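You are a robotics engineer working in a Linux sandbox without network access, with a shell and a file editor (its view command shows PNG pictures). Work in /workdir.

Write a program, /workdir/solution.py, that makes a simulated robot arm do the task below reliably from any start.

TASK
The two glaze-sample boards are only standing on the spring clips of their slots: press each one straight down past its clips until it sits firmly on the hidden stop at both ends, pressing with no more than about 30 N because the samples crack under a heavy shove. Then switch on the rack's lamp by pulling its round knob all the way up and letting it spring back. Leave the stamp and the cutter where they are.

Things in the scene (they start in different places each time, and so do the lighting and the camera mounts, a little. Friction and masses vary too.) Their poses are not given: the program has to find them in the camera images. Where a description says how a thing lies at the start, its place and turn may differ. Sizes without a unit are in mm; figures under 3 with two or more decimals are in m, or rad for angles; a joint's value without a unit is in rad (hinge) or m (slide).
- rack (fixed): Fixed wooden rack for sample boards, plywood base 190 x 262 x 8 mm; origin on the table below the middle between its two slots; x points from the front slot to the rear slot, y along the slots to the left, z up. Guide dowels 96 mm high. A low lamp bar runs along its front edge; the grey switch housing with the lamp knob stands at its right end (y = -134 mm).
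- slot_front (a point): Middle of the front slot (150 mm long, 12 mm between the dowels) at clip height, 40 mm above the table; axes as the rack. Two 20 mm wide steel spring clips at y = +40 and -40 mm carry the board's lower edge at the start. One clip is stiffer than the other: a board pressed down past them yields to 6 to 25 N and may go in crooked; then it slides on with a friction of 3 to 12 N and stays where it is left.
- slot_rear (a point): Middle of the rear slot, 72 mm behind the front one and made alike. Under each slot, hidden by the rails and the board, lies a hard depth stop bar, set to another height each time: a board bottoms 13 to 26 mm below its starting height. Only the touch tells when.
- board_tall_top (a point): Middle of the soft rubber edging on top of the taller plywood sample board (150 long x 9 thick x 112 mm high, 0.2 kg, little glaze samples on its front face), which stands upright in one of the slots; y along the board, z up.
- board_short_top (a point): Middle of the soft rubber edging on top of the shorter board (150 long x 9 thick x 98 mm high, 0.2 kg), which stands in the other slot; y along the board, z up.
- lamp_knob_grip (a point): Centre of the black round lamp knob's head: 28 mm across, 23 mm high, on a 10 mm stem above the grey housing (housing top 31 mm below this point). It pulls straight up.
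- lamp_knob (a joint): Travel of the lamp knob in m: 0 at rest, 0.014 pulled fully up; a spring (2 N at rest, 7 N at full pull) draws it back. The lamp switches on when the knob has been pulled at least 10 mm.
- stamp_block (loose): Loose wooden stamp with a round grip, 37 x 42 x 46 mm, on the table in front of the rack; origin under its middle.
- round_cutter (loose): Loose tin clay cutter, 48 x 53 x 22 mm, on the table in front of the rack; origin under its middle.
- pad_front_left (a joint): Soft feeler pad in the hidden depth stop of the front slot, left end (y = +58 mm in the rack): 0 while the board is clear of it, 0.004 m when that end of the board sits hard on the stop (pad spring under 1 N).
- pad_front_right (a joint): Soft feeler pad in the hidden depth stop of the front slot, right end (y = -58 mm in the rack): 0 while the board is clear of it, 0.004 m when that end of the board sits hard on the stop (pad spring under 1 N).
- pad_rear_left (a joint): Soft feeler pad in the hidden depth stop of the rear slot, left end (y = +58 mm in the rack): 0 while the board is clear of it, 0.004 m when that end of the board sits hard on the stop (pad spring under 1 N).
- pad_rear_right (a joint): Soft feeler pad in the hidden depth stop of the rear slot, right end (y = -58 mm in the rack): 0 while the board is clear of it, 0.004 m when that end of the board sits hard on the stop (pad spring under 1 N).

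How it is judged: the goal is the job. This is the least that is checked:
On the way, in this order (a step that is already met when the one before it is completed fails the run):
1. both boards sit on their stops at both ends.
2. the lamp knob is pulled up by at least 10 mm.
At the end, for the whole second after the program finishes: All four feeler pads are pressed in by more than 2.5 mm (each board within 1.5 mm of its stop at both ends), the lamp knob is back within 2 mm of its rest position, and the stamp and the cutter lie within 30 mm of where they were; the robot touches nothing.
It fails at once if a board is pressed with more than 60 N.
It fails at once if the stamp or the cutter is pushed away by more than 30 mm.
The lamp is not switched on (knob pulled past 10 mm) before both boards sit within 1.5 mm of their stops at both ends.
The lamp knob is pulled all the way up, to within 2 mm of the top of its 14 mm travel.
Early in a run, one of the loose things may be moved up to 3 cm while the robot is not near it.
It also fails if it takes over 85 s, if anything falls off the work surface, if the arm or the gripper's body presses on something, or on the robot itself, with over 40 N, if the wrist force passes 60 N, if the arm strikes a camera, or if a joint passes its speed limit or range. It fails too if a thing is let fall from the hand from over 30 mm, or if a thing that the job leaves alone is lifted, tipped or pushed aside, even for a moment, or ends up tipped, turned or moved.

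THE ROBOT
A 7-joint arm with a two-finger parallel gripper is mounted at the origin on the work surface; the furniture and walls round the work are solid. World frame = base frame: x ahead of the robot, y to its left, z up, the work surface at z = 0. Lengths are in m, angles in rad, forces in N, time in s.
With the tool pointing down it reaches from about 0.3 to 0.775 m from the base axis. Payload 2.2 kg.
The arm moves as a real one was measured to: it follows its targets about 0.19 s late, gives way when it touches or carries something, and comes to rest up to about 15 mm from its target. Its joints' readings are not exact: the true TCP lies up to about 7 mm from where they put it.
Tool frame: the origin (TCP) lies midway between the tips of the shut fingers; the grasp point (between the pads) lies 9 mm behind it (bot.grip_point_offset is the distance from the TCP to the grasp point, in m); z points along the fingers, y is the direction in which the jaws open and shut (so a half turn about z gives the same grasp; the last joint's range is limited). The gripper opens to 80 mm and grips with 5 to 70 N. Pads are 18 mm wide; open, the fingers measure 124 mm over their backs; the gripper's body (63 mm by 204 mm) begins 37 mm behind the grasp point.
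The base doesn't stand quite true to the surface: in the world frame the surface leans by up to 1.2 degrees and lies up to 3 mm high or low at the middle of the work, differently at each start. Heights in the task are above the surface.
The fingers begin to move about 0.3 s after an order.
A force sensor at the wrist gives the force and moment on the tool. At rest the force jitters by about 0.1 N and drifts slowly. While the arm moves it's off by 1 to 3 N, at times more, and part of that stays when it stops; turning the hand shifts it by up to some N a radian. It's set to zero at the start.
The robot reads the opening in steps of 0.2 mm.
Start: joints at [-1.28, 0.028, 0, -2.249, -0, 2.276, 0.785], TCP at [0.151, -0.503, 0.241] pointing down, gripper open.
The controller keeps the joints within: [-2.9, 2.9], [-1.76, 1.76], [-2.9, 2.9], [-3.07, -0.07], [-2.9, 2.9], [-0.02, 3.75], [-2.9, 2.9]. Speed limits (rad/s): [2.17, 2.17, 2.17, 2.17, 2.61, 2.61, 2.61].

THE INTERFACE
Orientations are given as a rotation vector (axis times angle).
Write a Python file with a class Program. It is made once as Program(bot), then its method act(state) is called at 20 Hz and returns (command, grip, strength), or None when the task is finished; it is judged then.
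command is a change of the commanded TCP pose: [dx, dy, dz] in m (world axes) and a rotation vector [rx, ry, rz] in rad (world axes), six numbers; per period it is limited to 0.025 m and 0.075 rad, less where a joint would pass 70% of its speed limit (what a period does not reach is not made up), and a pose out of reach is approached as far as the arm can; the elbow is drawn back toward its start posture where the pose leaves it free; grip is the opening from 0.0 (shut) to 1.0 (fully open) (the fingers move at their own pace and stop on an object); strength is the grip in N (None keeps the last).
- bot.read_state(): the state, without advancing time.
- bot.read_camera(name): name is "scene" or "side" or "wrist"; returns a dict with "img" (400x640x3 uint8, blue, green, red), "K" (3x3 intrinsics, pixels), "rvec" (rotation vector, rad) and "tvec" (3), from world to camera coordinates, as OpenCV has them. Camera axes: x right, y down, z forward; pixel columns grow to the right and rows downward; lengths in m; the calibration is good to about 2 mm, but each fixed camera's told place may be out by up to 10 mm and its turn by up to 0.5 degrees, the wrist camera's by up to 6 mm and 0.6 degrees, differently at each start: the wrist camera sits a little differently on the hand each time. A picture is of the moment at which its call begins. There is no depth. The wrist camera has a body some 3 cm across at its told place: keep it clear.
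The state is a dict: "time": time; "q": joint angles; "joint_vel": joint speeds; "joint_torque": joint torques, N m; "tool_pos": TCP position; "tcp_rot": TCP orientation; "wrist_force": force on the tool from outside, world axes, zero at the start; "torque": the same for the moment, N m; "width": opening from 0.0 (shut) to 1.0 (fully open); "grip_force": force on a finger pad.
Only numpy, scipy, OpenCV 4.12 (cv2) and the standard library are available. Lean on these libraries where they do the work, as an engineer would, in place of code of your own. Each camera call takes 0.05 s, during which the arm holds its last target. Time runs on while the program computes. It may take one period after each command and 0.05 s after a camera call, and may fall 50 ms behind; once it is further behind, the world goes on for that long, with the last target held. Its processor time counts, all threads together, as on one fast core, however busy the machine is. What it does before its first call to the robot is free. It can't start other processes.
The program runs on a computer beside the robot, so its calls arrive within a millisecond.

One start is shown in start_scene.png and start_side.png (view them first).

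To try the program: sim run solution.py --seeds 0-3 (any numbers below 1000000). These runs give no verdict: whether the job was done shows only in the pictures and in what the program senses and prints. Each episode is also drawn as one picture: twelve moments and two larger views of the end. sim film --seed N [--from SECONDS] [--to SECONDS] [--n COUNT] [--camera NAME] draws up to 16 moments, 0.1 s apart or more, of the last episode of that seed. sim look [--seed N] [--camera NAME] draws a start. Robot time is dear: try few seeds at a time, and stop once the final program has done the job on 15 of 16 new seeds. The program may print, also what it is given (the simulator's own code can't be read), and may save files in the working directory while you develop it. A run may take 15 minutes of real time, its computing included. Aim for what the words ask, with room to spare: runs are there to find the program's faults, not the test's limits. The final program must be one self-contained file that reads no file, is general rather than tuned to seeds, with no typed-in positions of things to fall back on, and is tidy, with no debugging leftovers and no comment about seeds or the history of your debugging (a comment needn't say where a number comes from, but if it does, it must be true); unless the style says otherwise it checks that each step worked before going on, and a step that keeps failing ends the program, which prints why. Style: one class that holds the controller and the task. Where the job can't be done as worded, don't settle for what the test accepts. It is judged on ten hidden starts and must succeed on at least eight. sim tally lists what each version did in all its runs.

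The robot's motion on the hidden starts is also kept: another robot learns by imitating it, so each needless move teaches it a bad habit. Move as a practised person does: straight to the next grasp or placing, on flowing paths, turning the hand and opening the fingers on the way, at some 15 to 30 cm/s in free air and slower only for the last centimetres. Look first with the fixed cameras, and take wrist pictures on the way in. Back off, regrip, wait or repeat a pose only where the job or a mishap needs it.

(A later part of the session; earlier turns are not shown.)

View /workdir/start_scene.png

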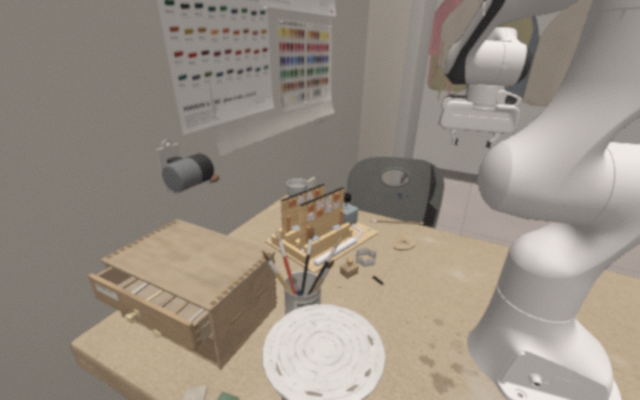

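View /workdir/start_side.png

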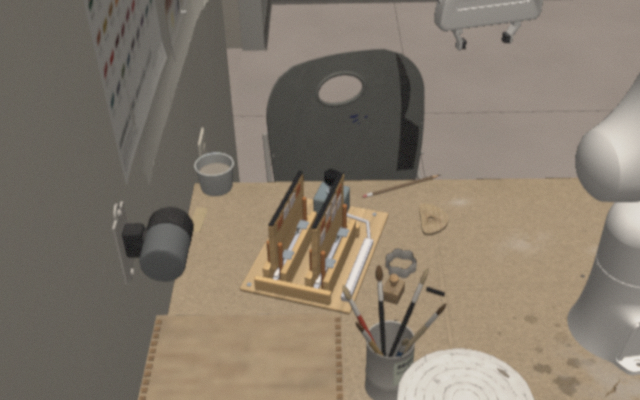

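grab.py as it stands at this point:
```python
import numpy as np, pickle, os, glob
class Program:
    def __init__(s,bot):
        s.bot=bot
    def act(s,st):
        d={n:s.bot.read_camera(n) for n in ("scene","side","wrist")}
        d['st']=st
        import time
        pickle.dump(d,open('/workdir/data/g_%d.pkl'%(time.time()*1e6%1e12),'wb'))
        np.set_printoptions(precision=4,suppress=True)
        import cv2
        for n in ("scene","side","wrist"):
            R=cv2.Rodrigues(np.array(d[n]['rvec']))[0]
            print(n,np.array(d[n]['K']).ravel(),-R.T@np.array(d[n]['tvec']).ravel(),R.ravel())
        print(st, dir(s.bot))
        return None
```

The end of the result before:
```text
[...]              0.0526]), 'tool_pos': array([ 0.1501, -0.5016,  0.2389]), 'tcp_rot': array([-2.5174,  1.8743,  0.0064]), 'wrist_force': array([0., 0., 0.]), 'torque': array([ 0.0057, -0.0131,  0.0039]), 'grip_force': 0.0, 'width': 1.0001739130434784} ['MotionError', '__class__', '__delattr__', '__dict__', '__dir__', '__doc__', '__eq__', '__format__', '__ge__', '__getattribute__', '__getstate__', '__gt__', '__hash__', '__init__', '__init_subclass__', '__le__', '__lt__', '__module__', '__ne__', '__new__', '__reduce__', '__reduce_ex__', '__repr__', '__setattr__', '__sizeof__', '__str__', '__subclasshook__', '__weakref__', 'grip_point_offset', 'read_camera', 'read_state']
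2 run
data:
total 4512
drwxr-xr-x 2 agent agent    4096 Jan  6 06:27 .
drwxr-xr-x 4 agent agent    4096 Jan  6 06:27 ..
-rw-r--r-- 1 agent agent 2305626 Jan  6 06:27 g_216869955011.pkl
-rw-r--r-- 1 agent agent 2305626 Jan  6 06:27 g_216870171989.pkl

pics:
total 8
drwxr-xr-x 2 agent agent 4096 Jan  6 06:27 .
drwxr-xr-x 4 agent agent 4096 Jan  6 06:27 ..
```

```bash
cd /workdir; sed -i 's/^        print(st.*$//; s/print(n,np.array(d\[n\]\[.K.\]).ravel(),/print(n,/' grab.py; sim run grab.py --seeds 2-23 | grep -E "seed|side|scene"; cat > mont.py <<'E'
import pickle,glob,cv2,numpy as np
fs=sorted(glob.glob('data/g_*.pkl'))
D=[pickle.load(open(f,'rb')) for f in fs]
for n in ('side','scene'):
    ims=[d[n]['img'] for d in D[:12]]
    cv2.imwrite(f'm_{n}.png',np.vstack([np.hstack(ims[i*3:i*3+3]) for i in range(4)]))
cv2.imwrite('w.png',D[0]['wrist']['img'])
E
python3 mont.py
```

View /workdir/m_side.png

View /workdir/m_scene.png

View /workdir/w.png

```text
seed 2: ran (1.45 s)
    scene [0.1139 0.4849 0.4968] [-0.8924 -0.4512 -0.0079 -0.2052  0.4213 -0.8834  0.4019 -0.7867 -0.4686]
    side [0.4651 0.8477 0.9661] [-0.9997 -0.0001 -0.0251  0.0191  0.6458 -0.7633  0.0162 -0.7635 -0.6456]
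seed 3: ran (1.45 s)
    scene [0.1167 0.5015 0.4887] [-0.8868 -0.4621 -0.     -0.2056  0.3945 -0.8956  0.4139 -0.7942 -0.4448]
    side [0.4252 0.8548 0.9528] [-0.9991 -0.0418 -0.     -0.0267  0.638  -0.7696  0.0322 -0.7689 -0.6385]
seed 4: ran (1.45 s)
    scene [0.138  0.5164 0.5131] [-0.8929 -0.4496  0.0223 -0.2273  0.4076 -0.8844  0.3886 -0.7948 -0.4662]
    side [0.4633 0.8668 0.9573] [-0.9984 -0.0442  0.0363 -0.0559  0.6169 -0.785   0.0123 -0.7858 -0.6184]
seed 5: ran (1.45 s)
    scene [0.1287 0.511  0.4967] [-0.8834 -0.4683 -0.0158 -0.1883  0.3857 -0.9032  0.429  -0.7949 -0.4289]
    side [0.4724 0.8374 0.9604] [-0.9996  0.0249 -0.0157  0.0282  0.6518 -0.7579 -0.0087 -0.758  -0.6522]
seed 6: ran (1.45 s)
    scene [0.1475 0.5189 0.5197] [-0.8984 -0.439  -0.0122 -0.1903  0.4141 -0.8901  0.3959 -0.7974 -0.4555]
    side [0.4593 0.8536 0.9677] [-0.9999 -0.0127  0.0104 -0.0161  0.6481 -0.7614  0.003  -0.7614 -0.6482]
seed 7: ran (1.45 s)
    scene [0.1028 0.4909 0.4895] [-0.8855 -0.464  -0.0257 -0.1752  0.3845 -0.9063  0.4304 -0.798  -0.4218]
    side [0.4362 0.8267 0.9465] [-0.9994 -0.0328  0.008  -0.0271  0.6359 -0.7713  0.0202 -0.7711 -0.6364]
seed 8: ran (1.45 s)
    scene [0.1122 0.5091 0.5043] [-0.8727 -0.4878  0.0208 -0.227   0.3676 -0.9019  0.4323 -0.7918 -0.4315]
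    side [0.4778 0.8674 0.9499] [-1.      0.0021 -0.0054  0.0055  0.6286 -0.7777  0.0018 -0.7777 -0.6286]
seed 9: ran (1.45 s)
    scene [0.1228 0.5263 0.4819] [-0.909  -0.4168  0.008  -0.1777  0.3699 -0.9119  0.3771 -0.8303 -0.4103]
    side [0.4741 0.8477 0.9315] [-0.9989 -0.0356  0.0321 -0.0474  0.6367 -0.7696  0.0069 -0.7703 -0.6377]
seed 10: ran (1.45 s)
    scene [0.115  0.5099 0.4942] [-0.8758 -0.4817  0.0307 -0.2405  0.3802 -0.8931  0.4185 -0.7895 -0.4489]
    side [0.4717 0.8755 0.945 ] [-0.999  -0.02    0.0399 -0.0436  0.6254 -0.7791 -0.0094 -0.7801 -0.6256]
seed 11: ran (1.45 s)
    scene [0.1043 0.5169 0.4927] [-0.8802 -0.4742  0.02   -0.2289  0.3872 -0.8932  0.4158 -0.7907 -0.4493]
    side [0.444  0.8621 0.9328] [-0.9994 -0.0343  0.0044 -0.0247  0.6199 -0.7843  0.0242 -0.784  -0.6204]
seed 12: ran (1.45 s)
    scene [0.13   0.5124 0.4861] [-0.9131 -0.4076 -0.0101 -0.1683  0.3994 -0.9012  0.3714 -0.8212 -0.4333]
    side [0.4537 0.8572 0.948 ] [-0.9997 -0.0198 -0.0106 -0.0041  0.6234 -0.7819  0.022  -0.7816 -0.6233]
seed 13: ran (1.45 s)
    scene [0.1308 0.5057 0.4925] [-0.9021 -0.4309  0.0215 -0.2101  0.3952 -0.8942  0.3768 -0.8112 -0.4471]
    side [0.4832 0.8347 0.9468] [-1.     -0.0005  0.0057 -0.0047  0.6301 -0.7765 -0.0032 -0.7765 -0.6301]
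seed 14: ran (1.45 s)
    scene [0.1216 0.5112 0.4728] [-0.8832 -0.4687 -0.0157 -0.1833  0.3757 -0.9084  0.4317 -0.7995 -0.4178]
    side [0.4683 0.8803 0.9299] [-0.9996 -0.0241  0.0131 -0.0251  0.6081 -0.7935  0.0111 -0.7935 -0.6084]
seed 15: ran (1.45 s)
    scene [0.0997 0.4962 0.4834] [-0.8825 -0.4703  0.003  -0.2095  0.3874 -0.8978  0.4211 -0.7929 -0.4404]
    side [0.4754 0.8293 0.9633] [-0.9997  0.0172 -0.0195  0.026   0.6425 -0.7658 -0.0007 -0.7661 -0.6428]
seed 16: ran (1.45 s)
    scene [0.1203 0.4906 0.4939] [-0.8928 -0.4505  0.009  -0.2129  0.4041 -0.8896  0.3971 -0.7961 -0.4566]
    side [0.4818 0.8568 0.9481] [-0.9998  0.0166  0.0067  0.0053  0.6309 -0.7758 -0.0171 -0.7757 -0.6309]
seed 17: ran (1.45 s)
    scene [0.1295 0.4923 0.4981] [-0.8837 -0.4675 -0.0233 -0.1997  0.4214 -0.8846  0.4234 -0.7771 -0.4658]
    side [0.4478 0.8244 0.9721] [-1.      0.0068 -0.0058  0.0089  0.6551 -0.7555 -0.0014 -0.7555 -0.6552]
seed 18: ran (1.45 s)
    scene [0.1203 0.5014 0.4993] [-0.8972 -0.4403 -0.0337 -0.1681  0.4112 -0.8959  0.4084 -0.7981 -0.4429]
    side [0.4322 0.8557 0.9738] [-0.9996 -0.0109 -0.0247  0.0117  0.6513 -0.7588  0.0243 -0.7588 -0.6509]
seed 19: ran (1.45 s)
    scene [0.1195 0.4832 0.5012] [-0.8861 -0.4634 -0.0064 -0.2066  0.4074 -0.8896  0.4148 -0.787  -0.4568]
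    side [0.4429 0.8646 0.9484] [-0.9997 -0.0236 -0.0086 -0.0081  0.6261 -0.7797  0.0238 -0.7794 -0.6261]
seed 20: ran (1.45 s)
    scene [0.1043 0.5032 0.4706] [-0.8806 -0.4732 -0.0265 -0.1797  0.3851 -0.9052  0.4385 -0.7923 -0.4242]
    side [0.4518 0.8575 0.9541] [-0.9994 -0.019  -0.0275  0.0092  0.6341 -0.7732  0.0321 -0.773  -0.6336]
seed 21: ran (1.45 s)
    scene [0.1255 0.5044 0.5223] [-0.8791 -0.4755  0.0335 -0.2538  0.4076 -0.8772  0.4035 -0.7796 -0.479 ]
    side [0.4785 0.8779 0.9156] [-0.9997  0.0206  0.0124  0.0025  0.6027 -0.7979 -0.0239 -0.7977 -0.6026]
seed 22: ran (1.45 s)
    scene [0.1031 0.5204 0.4871] [-0.8733 -0.4864  0.0282 -0.2393  0.3779 -0.8944  0.4243 -0.7878 -0.4464]
    side [0.4579 0.8434 0.9394] [-0.9999  0.0004  0.0147 -0.0112  0.6264 -0.7794 -0.0096 -0.7795 -0.6264]
seed 23: ran (1.45 s)
    scene [0.1121 0.4916 0.4815] [-0.888  -0.4597  0.0068 -0.2148  0.4017 -0.8902  0.4065 -0.792  -0.4554]
    side [0.4493 0.8664 0.9356] [-0.9997 -0.0143  0.0197 -0.0243  0.6113 -0.7911 -0.0007 -0.7913 -0.6114]
```

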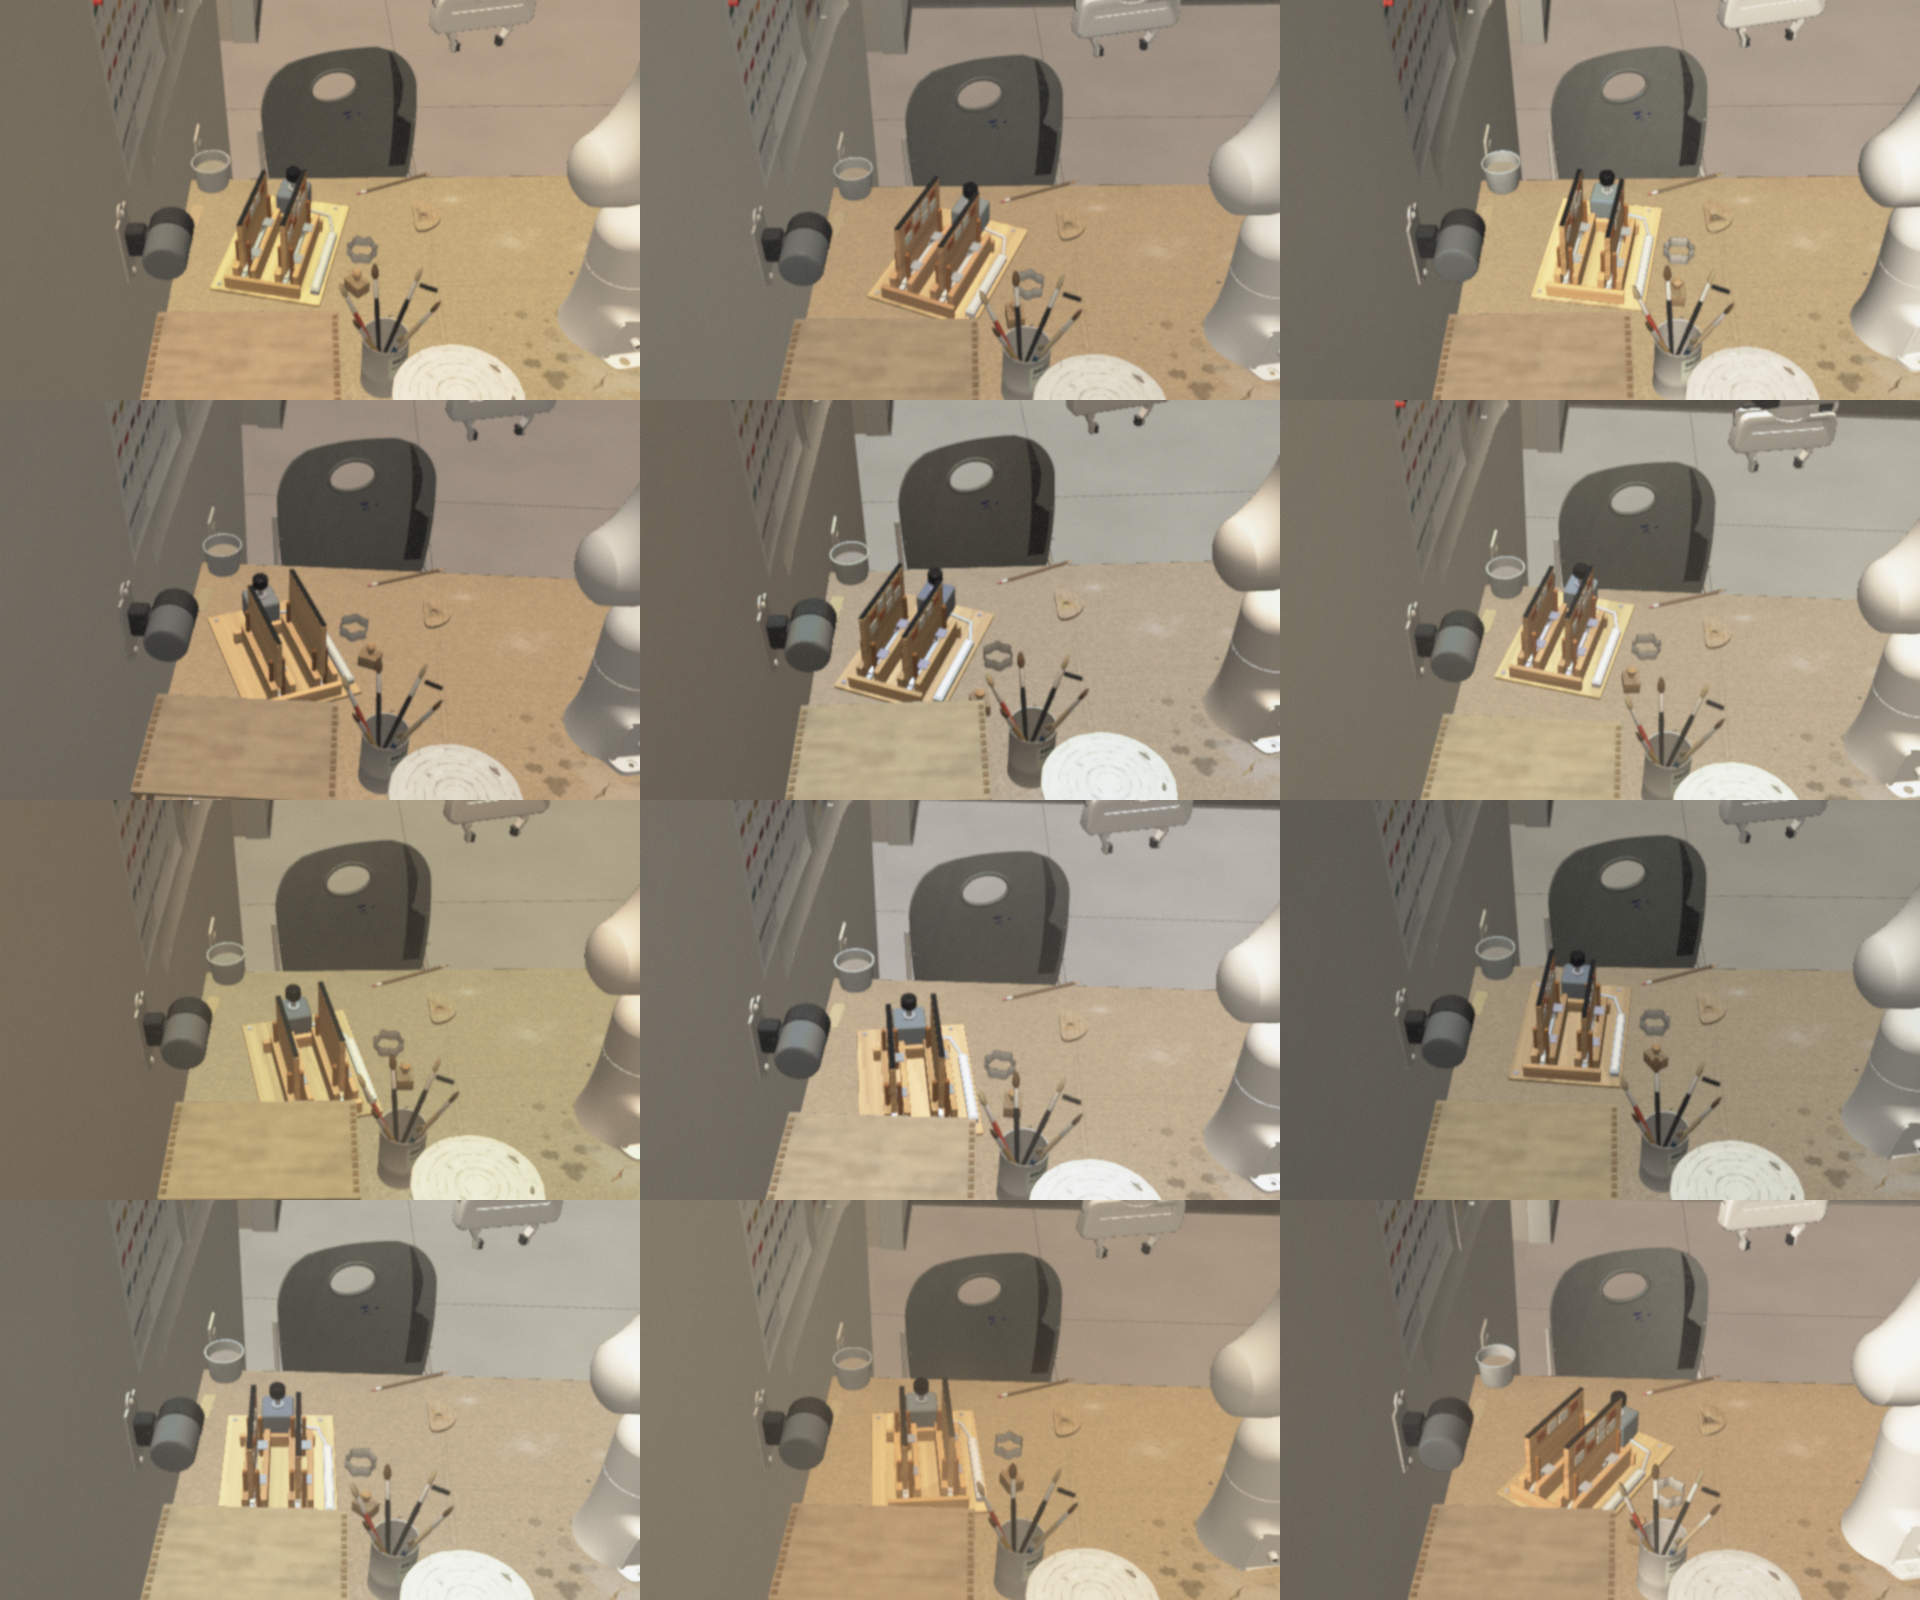

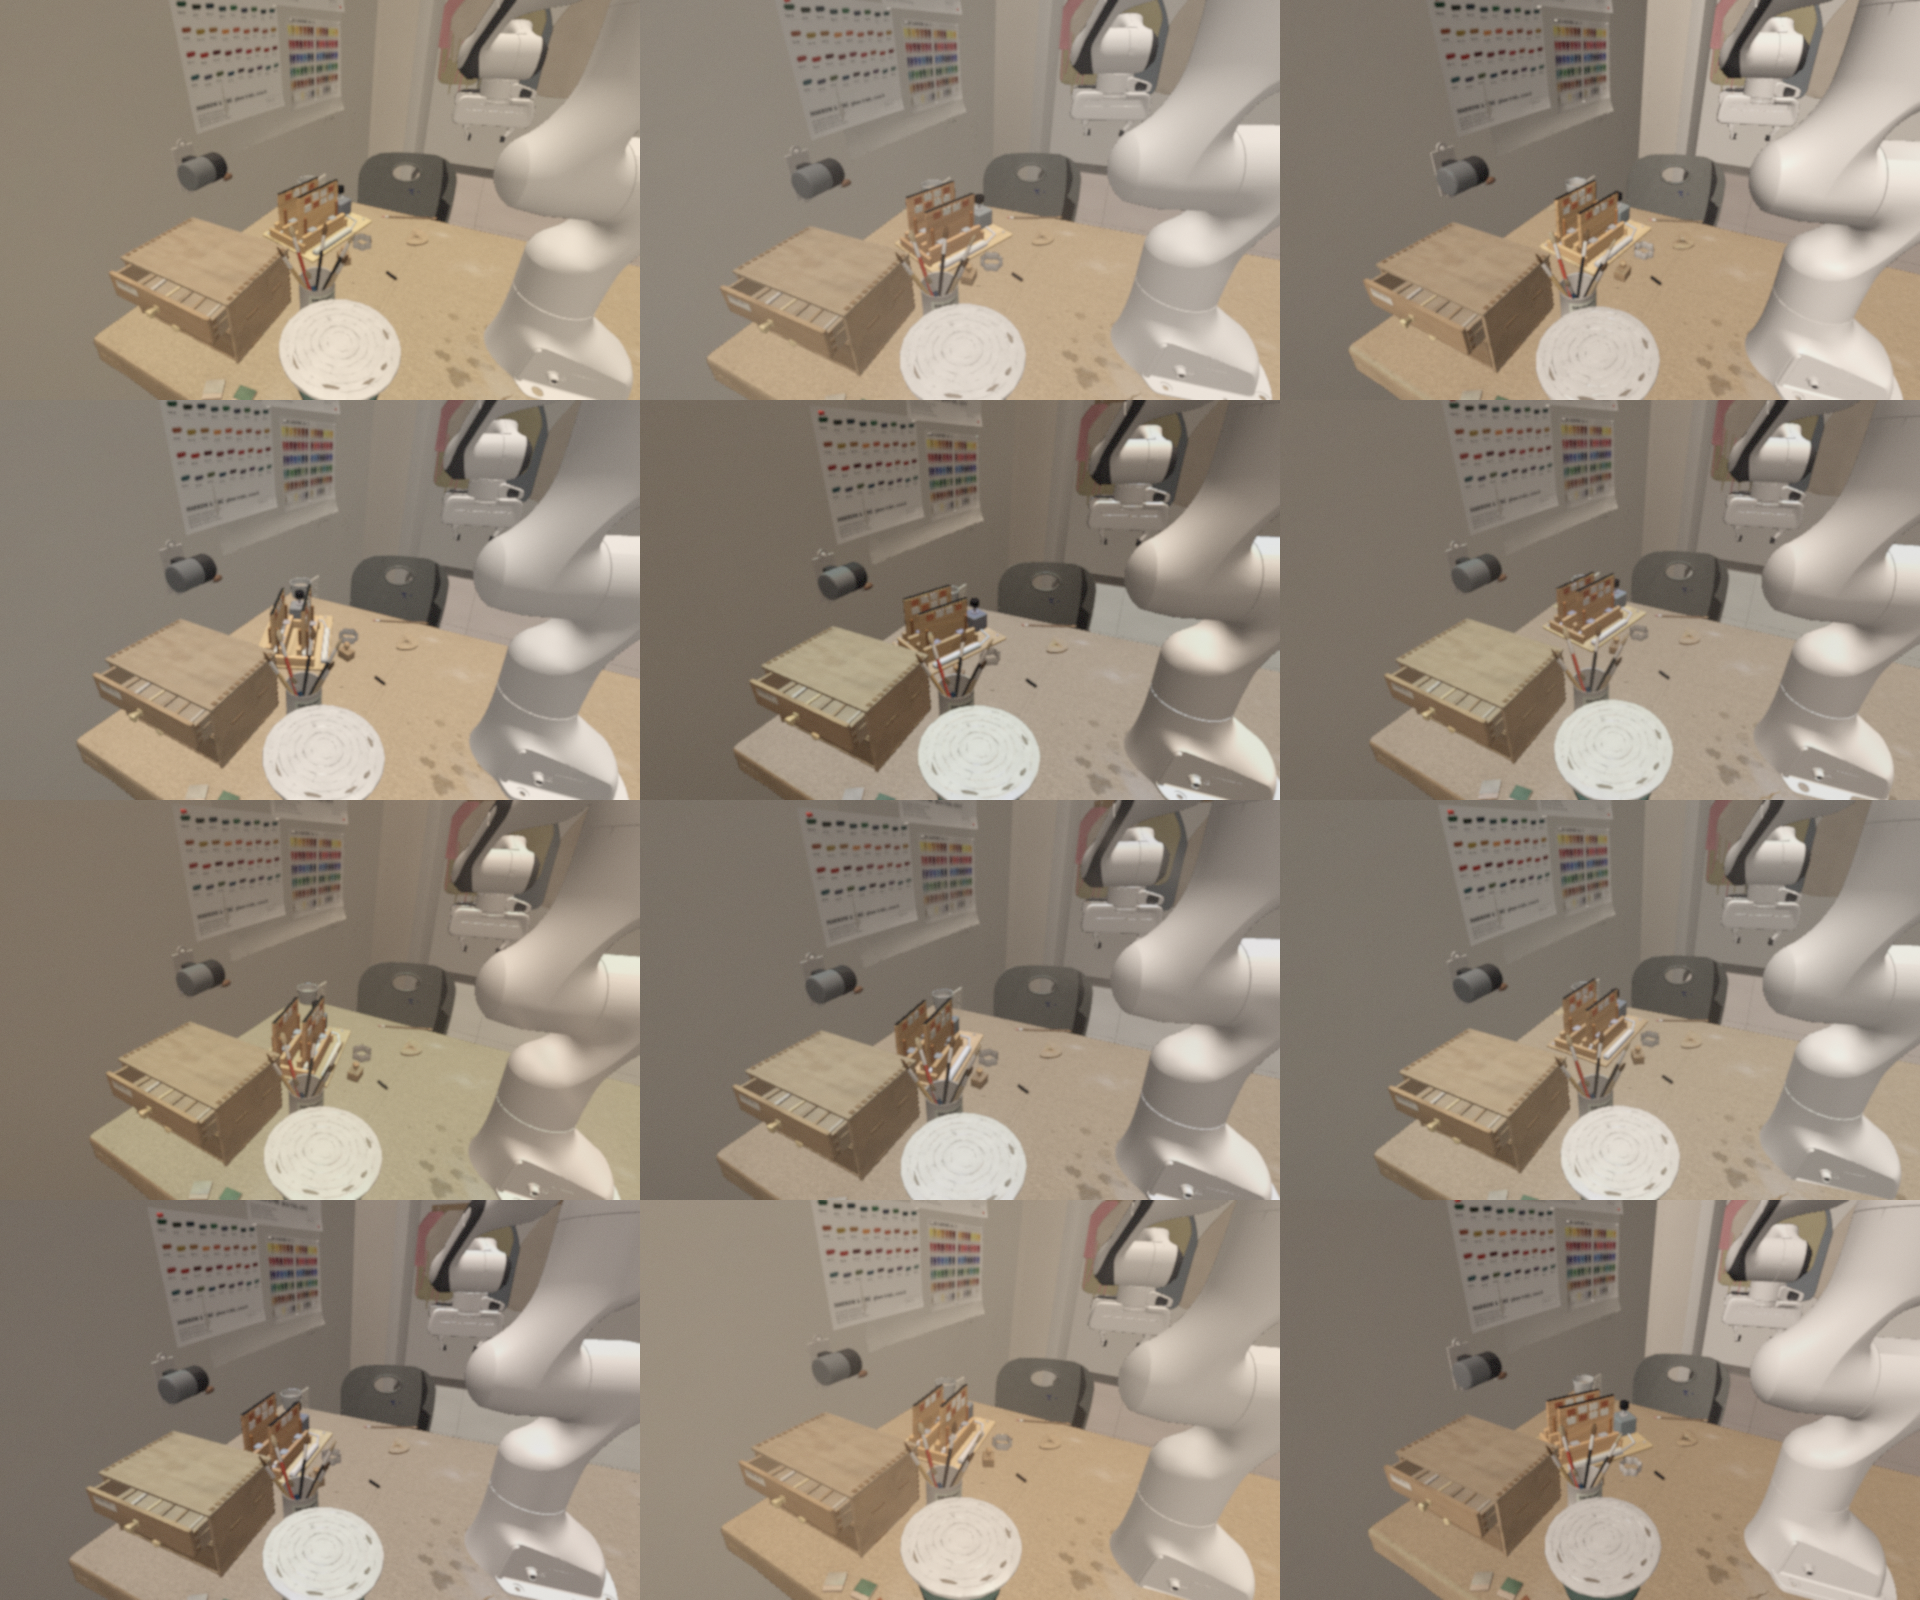

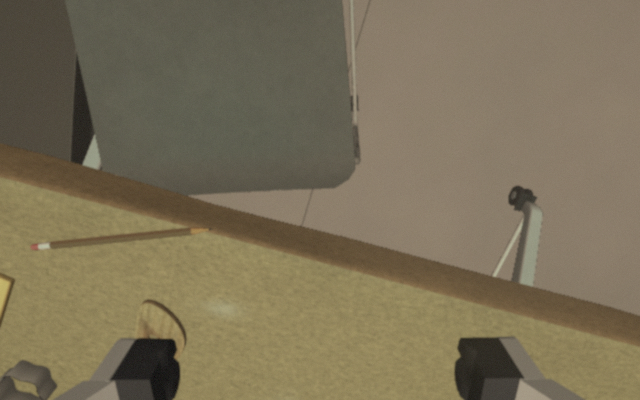

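```bash
cd /workdir; cat > mont.py <<'E'
import pickle,glob,cv2,numpy as np
fs=sorted(glob.glob('data/g_*.pkl'))
D=[pickle.load(open(f,'rb')) for f in fs]
ims=[cv2.resize(d['side']['img'][140:330,190:410],None,fx=3,fy=3,interpolation=cv2.INTER_CUBIC) for d in [D[i] for i in (0,1,3,7,9,11)]]
cv2.imwrite('m_side.png',np.vstack([np.hstack(ims[i*3:i*3+3]) for i in range(2)]))
ims=[cv2.resize(d['scene']['img'][160:290,230:390],None,fx=4,fy=4,interpolation=cv2.INTER_CUBIC) for d in [D[i] for i in (0,1,3,7,9,11)]]
cv2.imwrite('m_scene.png',np.vstack([np.hstack(ims[i*3:i*3+3]) for i in range(2)]))
from scipy.spatial.transform import Rotation as Rot
np.set_printoptions(precision=4,suppress=True)
for d in D[:3]:
    Rt=Rot.from_rotvec(d['st']['tcp_rot']).as_matrix(); R=cv2.Rodrigues(np.array(d['wrist']['rvec']))[0]
    c=-R.T@np.ravel(d['wrist']['tvec'])
    print(Rt, Rt.T@(c-d['st']['tool_pos']), Rt.T@R.T)
ims=[d['wrist']['img'][300:400] for d in D[:12]]
cv2.imwrite('w.png',np.vstack([np.hstack(ims[i*2:i*2+2]) for i in range(6)]))
E
python3 mont.py
```

View /workdir/m_side.png

View /workdir/m_scene.png

View /workdir/w.png

```text
[[ 0.2867 -0.958  -0.0015]
 [-0.958  -0.2867  0.0049]
 [-0.0051 -0.     -1.    ]] [ 0.0787 -0.0041 -0.0922] [[ 0.0009 -0.9307 -0.3657]
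 [ 1.      0.0001  0.0021]
 [-0.0019 -0.3657  0.9307]]
[[ 0.2867 -0.958  -0.0015]
 [-0.958  -0.2867  0.0049]
 [-0.0051 -0.     -1.    ]] [ 0.0787 -0.0041 -0.0922] [[ 0.0009 -0.9307 -0.3657]
 [ 1.      0.0001  0.0021]
 [-0.0019 -0.3657  0.9307]]
[[ 0.2867 -0.958  -0.0015]
 [-0.958  -0.2867  0.0049]
 [-0.0051 -0.     -1.    ]] [ 0.0786 -0.0041 -0.0922] [[ 0.0009 -0.9307 -0.3657]
 [ 1.      0.0001  0.0021]
 [-0.0019 -0.3657  0.9307]]
```

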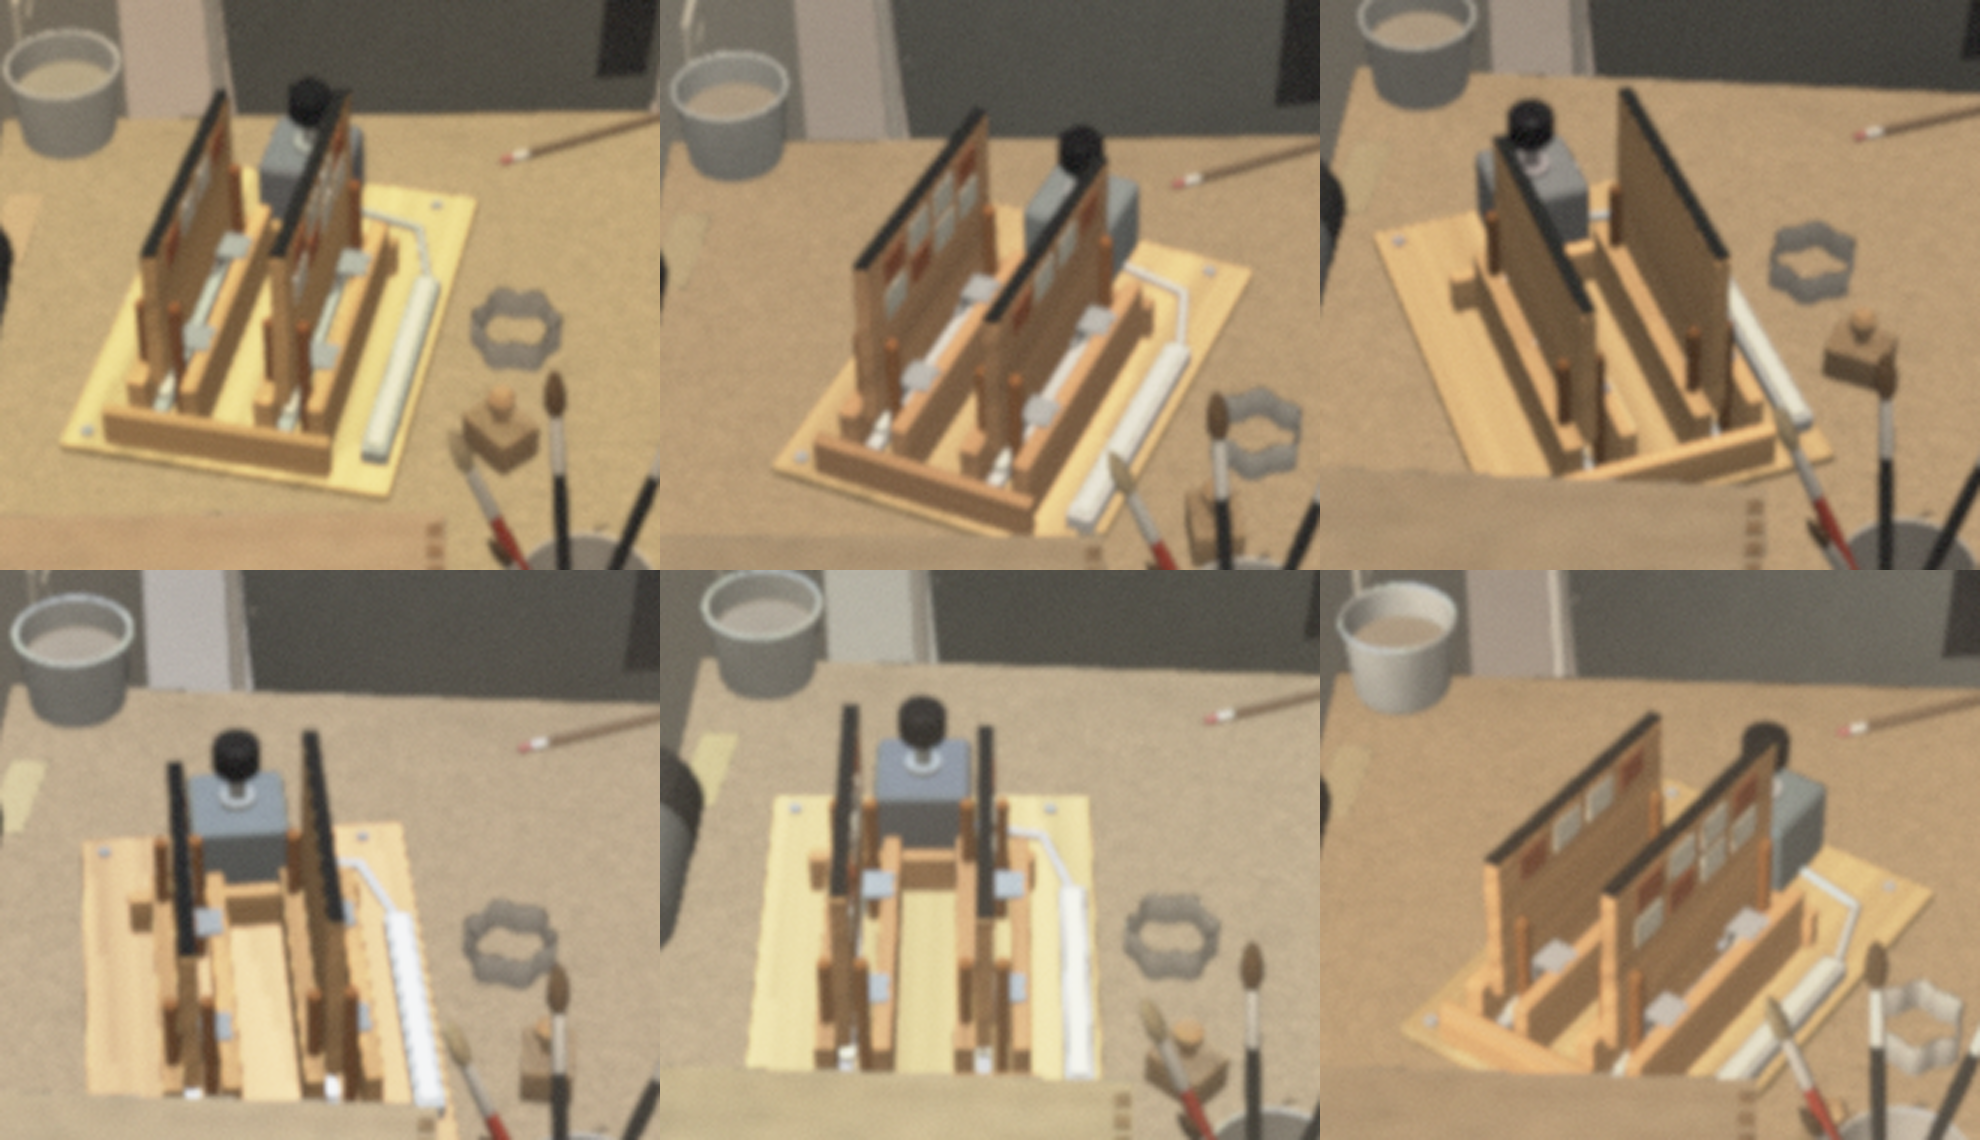

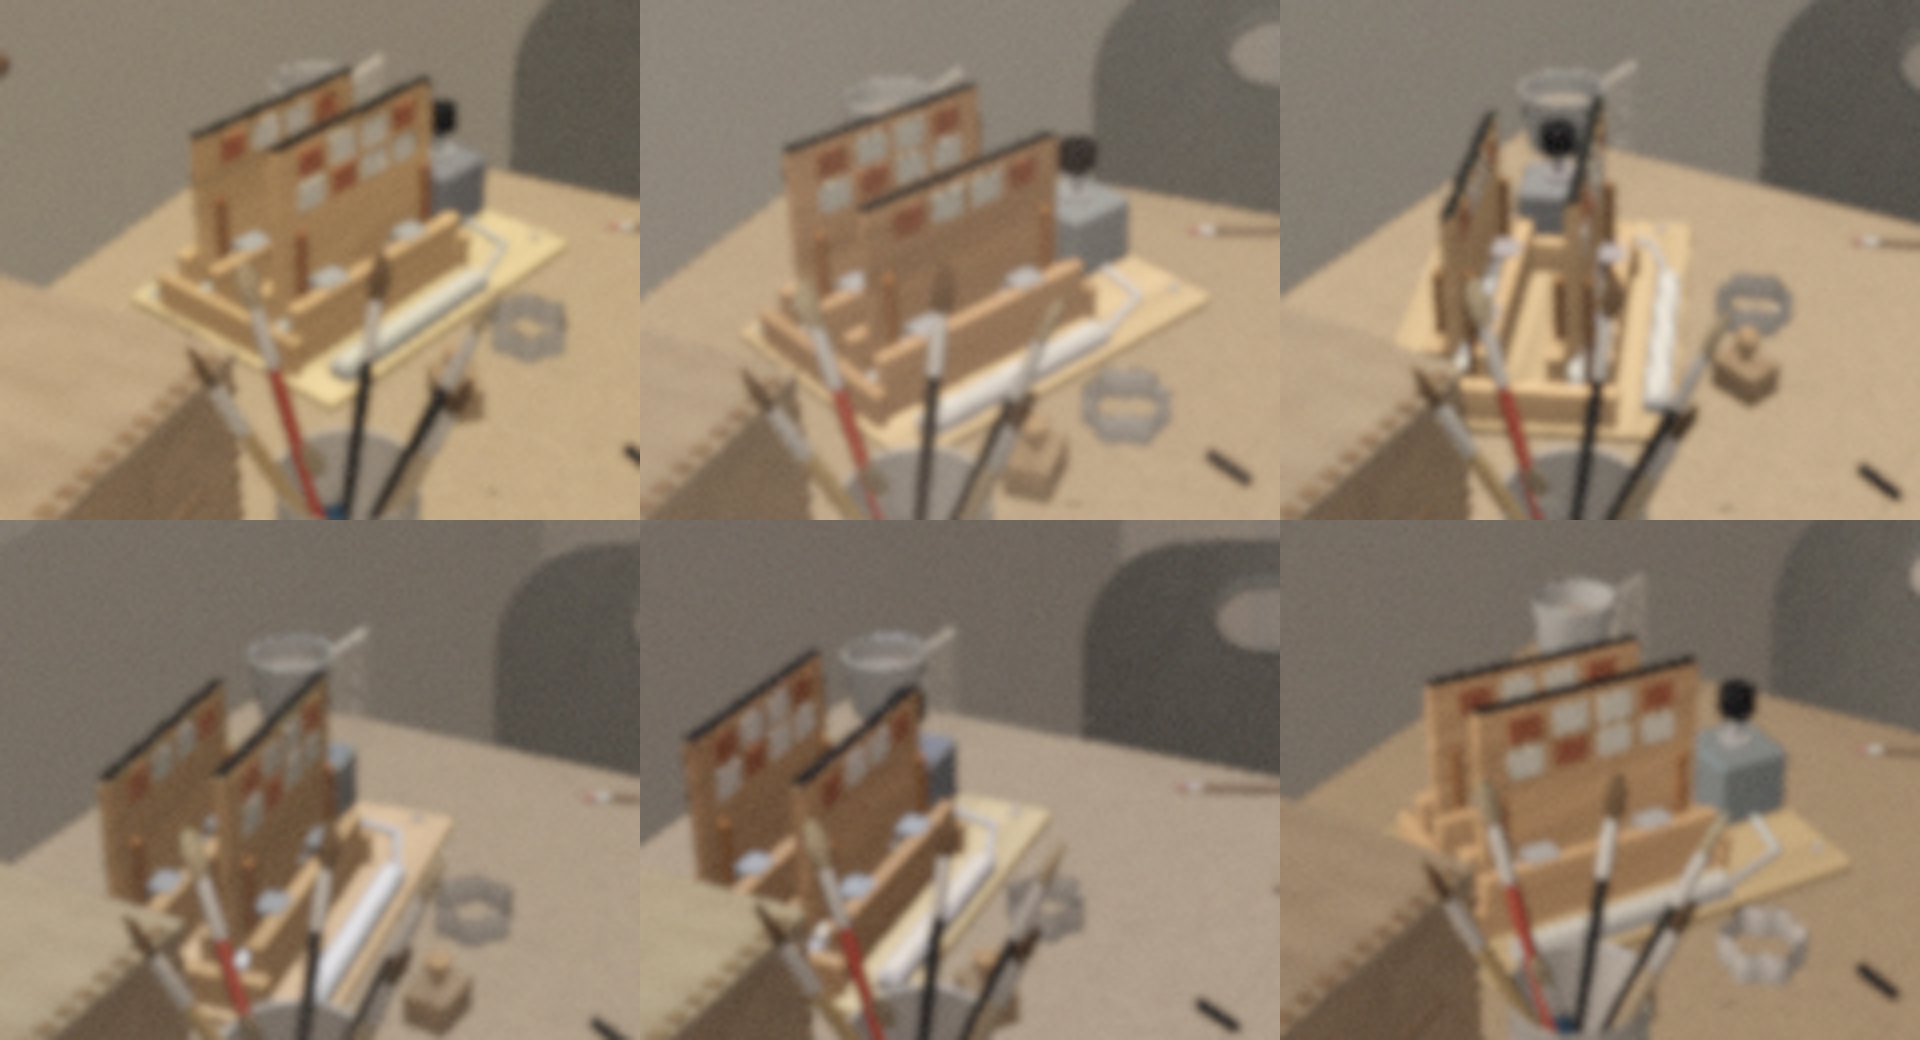

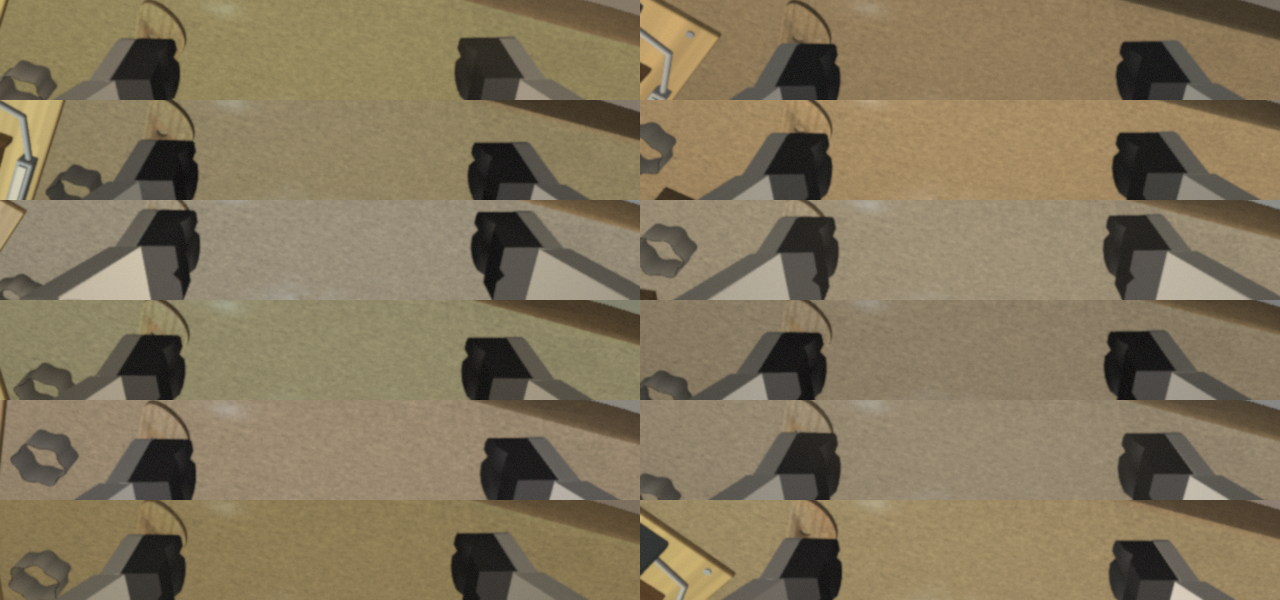

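```bash
cd /workdir; cat > fx.py <<'E'
import pickle,glob,cv2,numpy as np,time
from scipy.optimize import minimize
np.set_printoptions(precision=4,suppress=True)
D=[pickle.load(open(f,'rb')) for f in sorted(glob.glob('data/g_*.pkl'))]
def proj(c,P):
    R=cv2.Rodrigues(np.array(c['rvec']))[0]
    q=(P@R.T+np.ravel(c['tvec']))@np.array(c['K']).T
    return q[...,:2]/q[...,2:]
def ridge(img,k):
    g=np.log(cv2.GaussianBlur(img.max(2).astype(np.float32),(0,0),0.7)+10)
    return cv2.morphologyEx(g,cv2.MORPH_BLACKHAT,cv2.getStructuringElement(cv2.MORPH_ELLIPSE,(k,k)))
def coarse(c):
    r=np.minimum(ridge(c['img'],11),0.6)
    step=0.003
    xs=np.arange(0.25,0.8,step); ys=np.arange(-0.6,0.6,step)
    X,Y=np.meshgrid(xs,ys)
    pl={}
    for h in (0.152,0.138):
        uv=proj(c,np.dstack([X,Y,np.full_like(X,h)])).astype(np.float32)
        pl[h]=cv2.remap(r,uv,None,cv2.INTER_LINEAR)
    best=[]
    for yaw in np.radians(np.arange(-60,61,2.5)):
        ex=np.array([np.cos(yaw),np.sin(yaw)]); ey=np.array([-ex[1],ex[0]])
        res={}
        for s in (-1,1):
            k=np.zeros((81,81),np.float32)
            for t in np.arange(-0.073,0.074,0.003):
                p=np.round((s*0.036*ex+t*ey)/step).astype(int)+40; k[p[1],p[0]]+=1
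            k/=k.sum()
            for h in pl: res[s,h]=cv2.filter2D(pl[h],-1,k)
        for hf,hr in ((0.152,0.138),(0.138,0.152)):
            sc=np.minimum(res[-1,hf],res[1,hr])+0.5*(res[-1,hf]+res[1,hr])
            i=np.unravel_index(sc.argmax(),sc.shape)
            best.append((sc[i]/2,X[i],Y[i],yaw,hf,hr))
    best.sort(reverse=True)
    return best[0],[b for b in best if b[4]!=best[0][4]][0]
if __name__=='__main__':
  ims=[]
  for d in D:
    t=time.time(); b,b2=coarse(d['side']); print(np.array(b),np.degrees(b[3]).round(),round(b2[0],3),round(time.time()-t,2))
    row=[]
    for n,box in (('side',(140,330,190,410)),('scene',(130,320,200,420))):
        im=d[n]['img'].copy()
        ex=np.array([np.cos(b[3]),np.sin(b[3]),0]); ey=np.array([-ex[1],ex[0],0]); o=np.array([b[1],b[2],0])
        for s,h in ((-1,b[4]),(1,b[5])):
            for e in (-1,1):
                cv2.circle(im,tuple(proj(d[n],o+s*.036*ex+e*.075*ey+[0,0,h]).round().astype(int)),2,(0,0,255),-1)
        cv2.circle(im,tuple(proj(d[n],o-.134*ey+[0,0,.1]).round().astype(int)),2,(0,255,0),-1)
        row.append(im[box[0]:box[1],box[2]:box[3]])
    ims.append(np.hstack(row))
  cv2.imwrite('m.png',np.vstack([np.hstack(ims[i*4:i*4+4]) for i in range(6)]))
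  def tri(d,a,b):
    Ps=[np.array(d[n]['K'])@np.c_[cv2.Rodrigues(np.array(d[n]['rvec']))[0],np.ravel(d[n]['tvec'])] for n in('side','scene')]
    p=cv2.triangulatePoints(*Ps,np.array(a,float),np.array(b,float)).ravel(); return p[:3]/p[3]
  d=D[0]
  print('knob',tri(d,(293,174),(341,189)),tri(D[3],(260,181),(299,194)),tri(D[1],(330,190),(339,199)))
  print('wall thing',tri(d,(168,243),(202,171)),'plate',tri(d,(121,206),(180,143)))
  print('box corner',tri(d,(338,313),(280,252)),tri(d,(157,312),(193,218)))
  print('brush',tri(d,(375,270),(325,228)),'cup',tri(d,(210,163),(310,180)))
E
python3 fx.py
```

View /workdir/m.png

```text
[ 0.4742  0.529  -0.153  -0.2182  0.152   0.138 ] -12.0 0.337 4.37
[ 0.5143  0.487  -0.12   -0.3927  0.138   0.152 ] -22.0 0.346 3.94
[ 0.5633  0.493  -0.12   -0.1745  0.138   0.152 ] -10.0 0.392 4.01
[ 0.5419  0.514  -0.105   0.3927  0.152   0.138 ] 22.0 0.503 4.04
[ 0.5627  0.55   -0.12   -0.3927  0.138   0.152 ] -22.0 0.405 4.06
[ 0.432   0.544  -0.192  -0.2182  0.152   0.138 ] -12.0 0.202 4.1
[ 0.4354  0.493  -0.09    0.2182  0.152   0.138 ] 12.0 0.265 4.14
[ 0.5663  0.526  -0.081   0.1309  0.152   0.138 ] 7.0 0.515 4.04
[ 0.5331  0.514  -0.159  -0.0873  0.138   0.152 ] -5.0 0.419 3.92
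[ 0.528   0.544  -0.057   0.0436  0.138   0.152 ] 2.0 0.492 3.72
[ 0.3812  0.508  -0.093   0.1309  0.152   0.138 ] 7.0 0.351 4.11
[ 0.5106  0.508  -0.099  -0.5236  0.152   0.138 ] -30.0 0.196 4.14
[ 0.5873  0.478  -0.09   -0.0436  0.138   0.152 ] -2.0 0.525 4.09
[ 0.5957  0.484  -0.126   0.0436  0.138   0.152 ] 2.0 0.575 3.89
[ 0.5955  0.517  -0.084   0.0436  0.152   0.138 ] 2.0 0.552 3.96
[ 0.5173  0.529  -0.168  -0.6109  0.152   0.138 ] -35.0 0.233 4.07
[ 0.5827  0.58   -0.132   0.1745  0.138   0.152 ] 10.0 0.541 4.0
[ 0.5872  0.496  -0.15    0.      0.152   0.138 ] 0.0 0.555 4.07
[ 0.5397  0.487  -0.144  -0.5672  0.152   0.138 ] -32.0 0.224 4.02
[ 0.5892  0.556  -0.09    0.      0.152   0.138 ] 0.0 0.522 3.99
[ 0.5796  0.544  -0.129   0.      0.138   0.152 ] 0.0 0.511 4.08
[ 0.5289  0.529  -0.18   -0.1309  0.138   0.152 ] -7.0 0.325 4.05
[ 0.3824  0.484  -0.123   0.2182  0.152   0.138 ] 12.0 0.278 4.11
[ 0.5869  0.583  -0.123  -0.0873  0.138   0.152 ] -5.0 0.393 3.66
knob [ 0.4969 -0.2896  0.0884] [ 0.5694 -0.2261  0.0978] [ 0.4326 -0.2583  0.0822]
wall thing [0.6602 0.064  0.237 ] plate [0.7178 0.0533 0.2912]
box corner [0.4303 0.1146 0.1521] [0.683  0.0911 0.1314]
brush [0.3763 0.0512 0.1747] cup [ 0.6587 -0.3832  0.0449]
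```

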